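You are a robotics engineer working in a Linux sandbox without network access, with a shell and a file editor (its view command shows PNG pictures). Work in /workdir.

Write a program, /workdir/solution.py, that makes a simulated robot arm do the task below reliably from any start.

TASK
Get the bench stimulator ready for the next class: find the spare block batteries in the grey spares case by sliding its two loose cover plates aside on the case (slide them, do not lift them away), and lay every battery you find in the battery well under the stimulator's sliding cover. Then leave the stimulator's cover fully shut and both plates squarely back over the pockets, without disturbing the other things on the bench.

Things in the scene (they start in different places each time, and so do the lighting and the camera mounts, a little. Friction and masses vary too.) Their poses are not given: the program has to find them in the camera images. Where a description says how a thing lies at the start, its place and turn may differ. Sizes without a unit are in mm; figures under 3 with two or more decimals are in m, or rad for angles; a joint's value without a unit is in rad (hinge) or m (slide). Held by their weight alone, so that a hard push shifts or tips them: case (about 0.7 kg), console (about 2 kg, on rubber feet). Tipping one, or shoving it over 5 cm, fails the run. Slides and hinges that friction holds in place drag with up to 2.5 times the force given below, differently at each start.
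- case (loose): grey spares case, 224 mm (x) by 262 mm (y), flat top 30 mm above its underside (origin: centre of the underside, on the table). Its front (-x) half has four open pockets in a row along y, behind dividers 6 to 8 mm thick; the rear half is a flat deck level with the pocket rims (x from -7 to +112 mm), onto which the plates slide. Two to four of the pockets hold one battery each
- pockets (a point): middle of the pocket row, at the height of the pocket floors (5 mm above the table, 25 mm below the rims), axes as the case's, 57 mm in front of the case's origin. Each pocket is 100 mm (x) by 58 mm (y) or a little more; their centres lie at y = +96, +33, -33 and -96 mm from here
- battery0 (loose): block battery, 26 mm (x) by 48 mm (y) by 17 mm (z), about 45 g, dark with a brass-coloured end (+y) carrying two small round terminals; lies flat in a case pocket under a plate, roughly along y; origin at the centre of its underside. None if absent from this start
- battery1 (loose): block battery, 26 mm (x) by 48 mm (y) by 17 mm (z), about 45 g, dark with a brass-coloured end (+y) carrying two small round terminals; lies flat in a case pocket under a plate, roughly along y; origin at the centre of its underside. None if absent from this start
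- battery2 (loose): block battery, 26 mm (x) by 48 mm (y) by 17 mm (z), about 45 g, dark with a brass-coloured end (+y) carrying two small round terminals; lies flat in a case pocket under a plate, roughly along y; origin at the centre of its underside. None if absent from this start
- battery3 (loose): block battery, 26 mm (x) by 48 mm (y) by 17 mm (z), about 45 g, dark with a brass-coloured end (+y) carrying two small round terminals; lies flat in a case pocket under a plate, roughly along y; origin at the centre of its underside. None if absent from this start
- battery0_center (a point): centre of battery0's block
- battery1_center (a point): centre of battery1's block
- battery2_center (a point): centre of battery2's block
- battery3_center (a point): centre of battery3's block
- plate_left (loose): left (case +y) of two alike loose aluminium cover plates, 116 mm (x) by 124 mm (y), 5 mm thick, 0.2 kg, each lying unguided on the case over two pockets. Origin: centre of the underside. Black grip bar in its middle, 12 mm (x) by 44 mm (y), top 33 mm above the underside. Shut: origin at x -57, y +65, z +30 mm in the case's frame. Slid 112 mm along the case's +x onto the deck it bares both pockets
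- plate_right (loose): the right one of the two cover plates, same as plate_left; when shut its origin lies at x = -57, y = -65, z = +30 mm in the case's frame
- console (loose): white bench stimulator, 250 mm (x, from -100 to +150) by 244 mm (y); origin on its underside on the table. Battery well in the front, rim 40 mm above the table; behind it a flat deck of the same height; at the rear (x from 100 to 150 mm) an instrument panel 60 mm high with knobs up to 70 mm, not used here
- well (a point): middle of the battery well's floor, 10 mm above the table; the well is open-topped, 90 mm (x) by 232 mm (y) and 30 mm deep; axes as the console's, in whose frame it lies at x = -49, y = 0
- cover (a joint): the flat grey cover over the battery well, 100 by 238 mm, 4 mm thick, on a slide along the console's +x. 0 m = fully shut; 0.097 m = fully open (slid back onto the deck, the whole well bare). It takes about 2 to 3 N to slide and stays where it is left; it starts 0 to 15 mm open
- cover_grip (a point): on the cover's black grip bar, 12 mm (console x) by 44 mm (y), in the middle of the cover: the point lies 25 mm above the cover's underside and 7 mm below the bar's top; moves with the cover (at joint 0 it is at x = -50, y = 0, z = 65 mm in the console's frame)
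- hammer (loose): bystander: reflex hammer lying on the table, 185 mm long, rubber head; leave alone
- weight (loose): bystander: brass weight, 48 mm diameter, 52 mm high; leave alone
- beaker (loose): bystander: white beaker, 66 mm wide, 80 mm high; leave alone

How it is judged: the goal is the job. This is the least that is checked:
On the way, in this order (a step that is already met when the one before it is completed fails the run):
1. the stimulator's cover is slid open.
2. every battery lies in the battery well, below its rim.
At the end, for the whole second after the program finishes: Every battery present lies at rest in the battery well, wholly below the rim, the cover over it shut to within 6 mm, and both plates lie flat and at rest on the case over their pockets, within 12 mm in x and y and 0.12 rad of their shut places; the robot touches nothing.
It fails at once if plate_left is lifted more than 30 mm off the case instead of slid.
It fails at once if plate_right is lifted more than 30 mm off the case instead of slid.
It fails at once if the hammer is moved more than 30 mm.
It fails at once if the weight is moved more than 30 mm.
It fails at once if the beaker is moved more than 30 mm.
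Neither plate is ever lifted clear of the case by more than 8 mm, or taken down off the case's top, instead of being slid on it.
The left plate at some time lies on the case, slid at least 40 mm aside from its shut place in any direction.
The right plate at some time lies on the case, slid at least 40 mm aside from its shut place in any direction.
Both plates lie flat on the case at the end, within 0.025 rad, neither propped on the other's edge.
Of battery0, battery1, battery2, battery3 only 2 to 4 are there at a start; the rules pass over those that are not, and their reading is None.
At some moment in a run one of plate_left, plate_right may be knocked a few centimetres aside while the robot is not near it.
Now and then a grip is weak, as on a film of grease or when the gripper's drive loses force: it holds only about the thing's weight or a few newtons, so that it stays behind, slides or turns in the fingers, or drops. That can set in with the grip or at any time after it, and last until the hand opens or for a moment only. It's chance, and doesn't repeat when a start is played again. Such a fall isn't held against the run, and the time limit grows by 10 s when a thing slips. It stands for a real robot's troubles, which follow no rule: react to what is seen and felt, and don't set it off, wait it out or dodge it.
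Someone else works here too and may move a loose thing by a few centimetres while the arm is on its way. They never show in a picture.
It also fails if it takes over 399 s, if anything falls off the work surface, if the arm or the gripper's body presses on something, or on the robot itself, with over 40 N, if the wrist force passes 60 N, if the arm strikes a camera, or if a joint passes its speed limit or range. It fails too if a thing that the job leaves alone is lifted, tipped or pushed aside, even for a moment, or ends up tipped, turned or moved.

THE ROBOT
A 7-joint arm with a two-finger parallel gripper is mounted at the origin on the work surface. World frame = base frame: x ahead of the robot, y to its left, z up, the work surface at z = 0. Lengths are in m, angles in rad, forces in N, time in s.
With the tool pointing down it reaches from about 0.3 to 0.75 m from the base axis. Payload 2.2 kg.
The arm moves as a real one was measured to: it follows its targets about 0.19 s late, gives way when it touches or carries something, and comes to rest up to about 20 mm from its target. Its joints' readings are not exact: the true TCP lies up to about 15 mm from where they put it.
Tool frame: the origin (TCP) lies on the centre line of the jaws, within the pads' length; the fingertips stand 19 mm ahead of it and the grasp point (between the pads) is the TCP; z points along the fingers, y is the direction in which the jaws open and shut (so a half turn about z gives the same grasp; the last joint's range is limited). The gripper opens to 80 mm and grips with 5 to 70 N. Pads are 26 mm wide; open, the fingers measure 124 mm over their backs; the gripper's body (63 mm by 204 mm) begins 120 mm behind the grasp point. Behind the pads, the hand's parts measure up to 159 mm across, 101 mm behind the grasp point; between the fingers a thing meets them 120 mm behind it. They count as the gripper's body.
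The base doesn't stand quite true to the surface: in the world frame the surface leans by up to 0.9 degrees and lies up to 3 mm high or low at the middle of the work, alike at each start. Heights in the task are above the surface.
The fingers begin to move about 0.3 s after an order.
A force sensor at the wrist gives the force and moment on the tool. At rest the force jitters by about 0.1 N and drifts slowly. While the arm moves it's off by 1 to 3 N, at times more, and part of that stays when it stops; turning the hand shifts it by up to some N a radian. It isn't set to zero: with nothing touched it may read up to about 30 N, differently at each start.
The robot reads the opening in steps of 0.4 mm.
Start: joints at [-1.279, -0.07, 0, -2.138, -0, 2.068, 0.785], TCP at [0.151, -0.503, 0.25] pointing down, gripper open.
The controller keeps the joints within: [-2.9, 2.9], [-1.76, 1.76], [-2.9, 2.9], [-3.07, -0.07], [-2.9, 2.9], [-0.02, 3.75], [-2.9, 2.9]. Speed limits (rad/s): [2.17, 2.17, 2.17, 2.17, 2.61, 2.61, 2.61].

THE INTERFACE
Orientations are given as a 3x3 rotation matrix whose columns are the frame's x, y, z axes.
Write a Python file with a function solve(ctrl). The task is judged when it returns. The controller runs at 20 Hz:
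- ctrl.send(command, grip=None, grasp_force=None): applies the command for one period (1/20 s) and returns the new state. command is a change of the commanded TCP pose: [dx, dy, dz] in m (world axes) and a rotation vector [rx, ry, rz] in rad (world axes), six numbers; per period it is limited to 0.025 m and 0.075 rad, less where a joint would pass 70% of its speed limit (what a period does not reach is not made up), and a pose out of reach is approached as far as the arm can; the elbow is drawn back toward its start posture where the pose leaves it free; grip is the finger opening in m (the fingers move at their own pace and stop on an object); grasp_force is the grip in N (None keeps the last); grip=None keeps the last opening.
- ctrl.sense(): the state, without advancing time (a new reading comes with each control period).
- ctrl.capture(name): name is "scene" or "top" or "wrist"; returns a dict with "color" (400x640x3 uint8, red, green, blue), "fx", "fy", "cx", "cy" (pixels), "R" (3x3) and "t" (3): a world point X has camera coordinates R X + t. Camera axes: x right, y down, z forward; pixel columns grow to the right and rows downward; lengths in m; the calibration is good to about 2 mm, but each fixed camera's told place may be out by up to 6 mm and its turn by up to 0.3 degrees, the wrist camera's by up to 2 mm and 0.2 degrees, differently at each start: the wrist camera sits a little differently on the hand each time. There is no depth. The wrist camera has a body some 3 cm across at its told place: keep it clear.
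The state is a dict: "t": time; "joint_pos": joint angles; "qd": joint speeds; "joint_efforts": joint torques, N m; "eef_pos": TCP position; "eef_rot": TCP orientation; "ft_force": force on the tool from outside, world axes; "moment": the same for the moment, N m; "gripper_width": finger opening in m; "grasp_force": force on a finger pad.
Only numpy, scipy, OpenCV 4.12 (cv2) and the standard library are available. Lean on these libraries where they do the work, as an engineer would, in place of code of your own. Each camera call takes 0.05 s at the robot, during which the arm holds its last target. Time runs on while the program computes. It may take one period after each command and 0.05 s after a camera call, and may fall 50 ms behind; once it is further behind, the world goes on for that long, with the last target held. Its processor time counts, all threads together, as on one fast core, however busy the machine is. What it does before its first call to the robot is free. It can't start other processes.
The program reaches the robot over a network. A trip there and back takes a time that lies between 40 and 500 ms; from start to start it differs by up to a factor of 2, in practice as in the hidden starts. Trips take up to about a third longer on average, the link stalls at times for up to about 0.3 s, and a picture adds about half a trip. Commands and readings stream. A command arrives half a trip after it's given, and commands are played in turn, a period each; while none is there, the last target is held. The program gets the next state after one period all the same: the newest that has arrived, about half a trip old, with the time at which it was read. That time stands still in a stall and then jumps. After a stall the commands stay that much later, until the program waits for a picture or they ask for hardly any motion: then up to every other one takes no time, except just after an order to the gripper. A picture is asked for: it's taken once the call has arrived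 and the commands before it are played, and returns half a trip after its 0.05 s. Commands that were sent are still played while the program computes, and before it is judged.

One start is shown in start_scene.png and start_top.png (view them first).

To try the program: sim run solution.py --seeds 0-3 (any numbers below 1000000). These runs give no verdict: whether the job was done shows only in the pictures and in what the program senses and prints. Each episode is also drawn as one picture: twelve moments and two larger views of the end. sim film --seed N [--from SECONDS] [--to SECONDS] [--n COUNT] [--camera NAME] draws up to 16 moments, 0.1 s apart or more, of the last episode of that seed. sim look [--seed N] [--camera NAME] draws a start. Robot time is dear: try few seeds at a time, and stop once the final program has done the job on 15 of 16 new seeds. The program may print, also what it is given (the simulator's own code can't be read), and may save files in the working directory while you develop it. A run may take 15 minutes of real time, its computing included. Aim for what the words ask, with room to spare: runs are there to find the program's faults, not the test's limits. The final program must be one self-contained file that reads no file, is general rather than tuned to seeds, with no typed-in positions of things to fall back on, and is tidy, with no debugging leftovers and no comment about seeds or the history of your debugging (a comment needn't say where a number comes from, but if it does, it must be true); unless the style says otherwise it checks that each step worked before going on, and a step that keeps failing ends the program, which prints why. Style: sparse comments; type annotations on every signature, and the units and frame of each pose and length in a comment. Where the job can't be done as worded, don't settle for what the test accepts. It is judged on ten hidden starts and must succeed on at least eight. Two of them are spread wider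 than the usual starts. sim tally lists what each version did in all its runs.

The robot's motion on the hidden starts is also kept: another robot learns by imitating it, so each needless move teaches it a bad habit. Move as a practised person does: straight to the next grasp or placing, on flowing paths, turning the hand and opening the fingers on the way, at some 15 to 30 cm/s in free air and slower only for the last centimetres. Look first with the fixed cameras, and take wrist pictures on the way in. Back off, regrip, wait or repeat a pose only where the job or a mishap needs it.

View /workdir/start_scene.png

View /workdir/start_top.png

```bash
cd /workdir; ls -la; sim --help; sim run --help; sim film --help; sim look --help; nproc; python3 -c "import sys, numpy, scipy, cv2; print(sys.version, numpy.__version__, scipy.__version__, cv2.__version__)"
```

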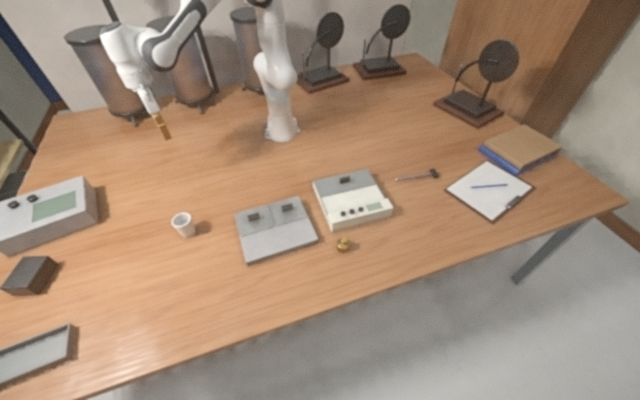

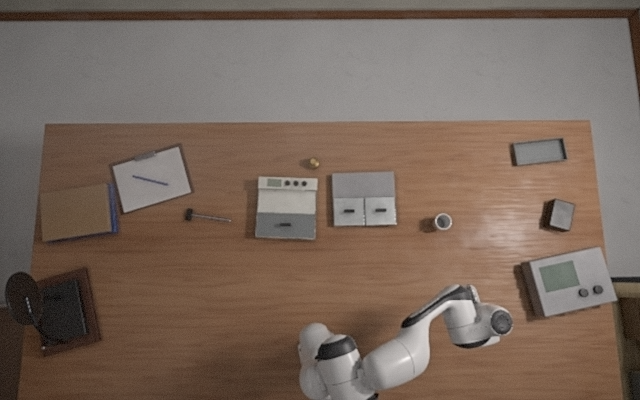

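```text
total 676
drwxr-xr-x  3 agent agent   4096 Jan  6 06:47 .
drwxr-xr-x 23 root  root    4096 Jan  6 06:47 ..
drwxr-xr-x  2 agent agent   4096 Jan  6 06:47 pics
-rw-r--r--  1 agent agent 329770 Jan  1  1970 start_scene.png
-rw-r--r--  1 agent agent 344568 Jan  1  1970 start_top.png
usage: sim [-h] {run,look,film,tally} ...

positional arguments:
  {run,look,film,tally}

options:
  -h, --help            show this help message and exit
usage: sim run [-h] [--seeds SEEDS] [--film] program

positional arguments:
  program

options:
  -h, --help     show this help message and exit
  --seeds SEEDS
  --film
usage: sim film [-h] [--seed SEED] [--from START] [--to STOP] [--n N]
                [--camera CAMERA]

options:
  -h, --help       show this help message and exit
  --seed SEED
  --from START
  --to STOP
  --n N
  --camera CAMERA
usage: sim look [-h] [--seed SEED] [--camera CAMERA]

options:
  -h, --help       show this help message and exit
  --seed SEED
  --camera CAMERA
4
3.13.15 (main, Aug  5 2026, 12:25:43) [GCC 15.3.0] 2.3.5 1.16.1 4.12.0
```

```bash
cd /workdir; for s in 1 2 3; do sim look --seed $s; done; sim look --seed 1 --camera wrist; sim look --seed 1 --camera top; ls -la pics; sim tally
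```

```text
picture: /workdir/pics/look_1.png
picture: /workdir/pics/look_2.png
picture: /workdir/pics/look_3.png
picture: /workdir/pics/look_4.png
picture: /workdir/pics/look_5.png
total 1692
drwxr-xr-x 2 agent agent   4096 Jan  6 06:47 .
drwxr-xr-x 3 agent agent   4096 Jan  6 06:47 ..
-rw-r--r-- 1 agent agent 328224 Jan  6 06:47 look_1.png
-rw-r--r-- 1 agent agent 342469 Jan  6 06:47 look_2.png
-rw-r--r-- 1 agent agent 331847 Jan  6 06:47 look_3.png
-rw-r--r-- 1 agent agent 371225 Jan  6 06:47 look_4.png
-rw-r--r-- 1 agent agent 339423 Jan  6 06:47 look_5.png
no runs yet
```

View /workdir/pics/look_1.png

View /workdir/pics/look_2.png

View /workdir/pics/look_4.png

View /workdir/pics/look_5.png

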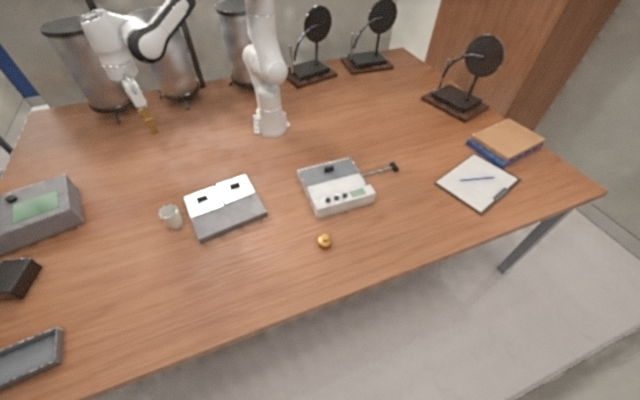

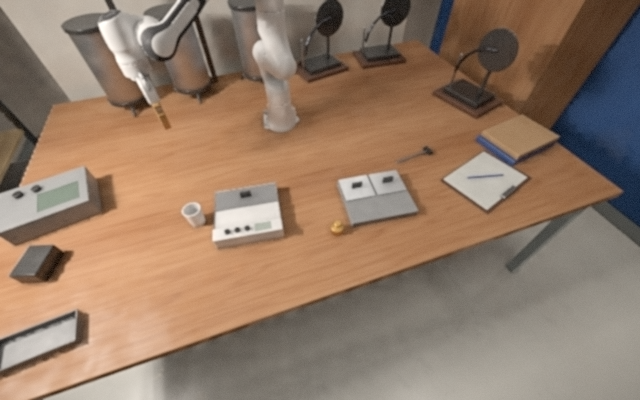

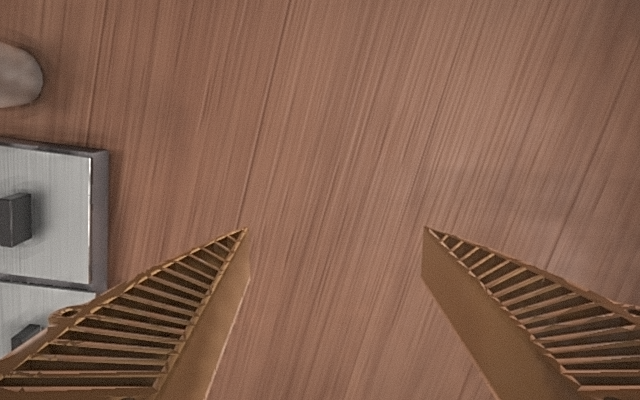

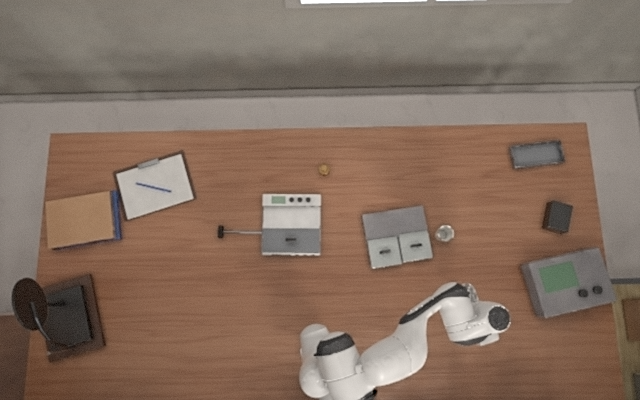

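```bash
cd /workdir; mkdir -p dev data; cat > dev/probe0.py <<'E'
import pickle, time, os, numpy as np
def solve(ctrl):
    s=ctrl.sense()
    d={'s':s}
    for n in ('top','scene','wrist'):
        d[n]=ctrl.capture(n)
        print(n, ctrl.sense()['t'])
    k=len([f for f in os.listdir('/workdir/data') if f.startswith('start')])
    pickle.dump(d,open(f'/workdir/data/start{k:03d}_{os.getpid()}.pkl','wb'))
    np.set_printoptions(precision=4,suppress=True)
    print(k,s)
    for n in ('top','scene','wrist'):
        c=d[n]; print(n,{k:v for k,v in c.items() if k!='color'}, -np.array(c['R']).T@c['t'])
E
time sim run dev/probe0.py --seeds 0-1; ls data pics
```

```text
seed 0: ran (2.53 s)
  peaks (forces smoothed over 0.04 s; joint_speed as a share of its limit): {'wrist_N': 0.07, 'joint_speed': 0.0}
  printed:
    top 0.2667
    scene 0.6833
    wrist 1.0917
    1 {'t': 0.0, 'joint_pos': array([-1.279 , -0.065 ,  0.    , -2.1373, -0.    ,  2.068 ,  0.785 ]), 'qd': array([-0.0006,  0.0003, -0.0007,  0.0004,  0.0005,  0.0012, -0.0003]), 'joint_efforts': array([ -0.0679, -28.4765,  -0.1155,  23.0394,   0.5559,   2.5039,
            -0.0355]), 'eef_pos': array([ 0.151 , -0.5027,  0.2478]), 'eef_rot': array([[ 0.2877, -0.9577, -0.0012],
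           [-0.9577, -0.2877,  0.0041],
           [-0.0043,  0.    , -1.    ]]), 'ft_force': array([  5.011 ,   9.6352, -16.1393]), 'moment': array([ 0.317 , -0.0169,  0.0856]), 'grasp_force': 0.0, 'gripper_width': 0.080358}
    top {'fx': 462.61610420885296, 'fy': 462.61610420885296, 'cx': 321.01866797693043, 'cy': 195.8481430149182, 'R': array([[-0.0073, -0.9999, -0.0094],
           [-0.9818,  0.0089, -0.1899],
           [ 0.19  ,  0.0078, -0.9818]]), 't': array([-0.0059,  0.6239,  1.8596])} [ 0.2592 -0.0261  1.9441]
    scene {'fx': 291.9006552587075, 'fy': 291.9006552587075, 'cx': 318.31935273259506, 'cy': 203.3748587780003, 'R': array([[ 0.3377,  0.9412,  0.0128],
           [ 0.7309, -0.2536, -0.6337],
           [-0.5931,  0.2234, -0.7735]]), 't': array([-0.2105, -0.4026,  1.5282])} [ 1.2718 -0.2454  0.9297]
    wrist {'fx': 418.93095207522384, 'fy': 418.93095207522384, 'cx': 312.8769039084146, 'cy': 202.20477217919407, 'R': array([[-0.9577, -0.2877, -0.0006],
           [-0.2804,  0.9328,  0.2263],
           [-0.0645,  0.2169, -0.9741]]), 't': array([0.0116, 0.4823, 0.5358])} [ 0.1809 -0.5628  0.4128]
seed 1: ran (2.78 s)
  peaks (forces smoothed over 0.04 s; joint_speed as a share of its limit): {'wrist_N': 0.07, 'joint_speed': 0.0}
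  printed:
    top 0.3417
    scene 0.8083
    wrist 1.3167
    0 {'t': 0.0, 'joint_pos': array([-1.279 , -0.065 ,  0.    , -2.1373, -0.    ,  2.068 ,  0.785 ]), 'qd': array([-0.0005,  0.0006,  0.0006,  0.001 ,  0.0006,  0.0007, -0.0001]), 'joint_efforts': array([ -0.0667, -28.4676,  -0.1113,  23.05  ,   0.5638,   2.5073,
            -0.0356]), 'eef_pos': array([ 0.151 , -0.5027,  0.2478]), 'eef_rot': array([[ 0.2877, -0.9577, -0.0012],
           [-0.9577, -0.2877,  0.0041],
           [-0.0043,  0.    , -1.    ]]), 'ft_force': array([ 1.436 , -9.1826, -4.1616]), 'moment': array([ 0.0238, -0.0215,  0.0318]), 'grasp_force': 0.0, 'gripper_width': 0.080358}
    top {'fx': 462.61610420885296, 'fy': 462.61610420885296, 'cx': 321.01866797693043, 'cy': 195.8481430149182, 'R': array([[-0.0198, -0.9997, -0.016 ],
           [-0.9807,  0.0226, -0.1942],
           [ 0.1945,  0.0119, -0.9808]]), 't': array([0.0206, 0.619 , 1.8808])} [ 0.2417 -0.0157  1.9652]
    scene {'fx': 291.9006552587075, 'fy': 291.9006552587075, 'cx': 318.31935273259506, 'cy': 203.3748587780003, 'R': array([[ 0.3712,  0.9284,  0.0159],
           [ 0.706 , -0.2711, -0.6543],
           [-0.6032,  0.2541, -0.7561]]), 't': array([-0.2399, -0.3889,  1.5102])} [ 1.2745 -0.2664  0.8911]
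    wrist {'fx': 418.93095207522384, 'fy': 418.93095207522384, 'cx': 312.8769039084146, 'cy': 202.20477217919407, 'R': array([[-0.9577, -0.2877, -0.0006],
           [-0.2804,  0.9328,  0.2263],
           [-0.0645,  0.2169, -0.9741]]), 't': array([0.0116, 0.4823, 0.5358])} [ 0.1809 -0.5628  0.4128]
2 run
data:
start000_1155.pkl
start001_1154.pkl

pics:
look_1.png
look_2.png
look_3.png
look_4.png
look_5.png

real	0m9.549s
user	0m0.058s
sys	0m0.019s
```

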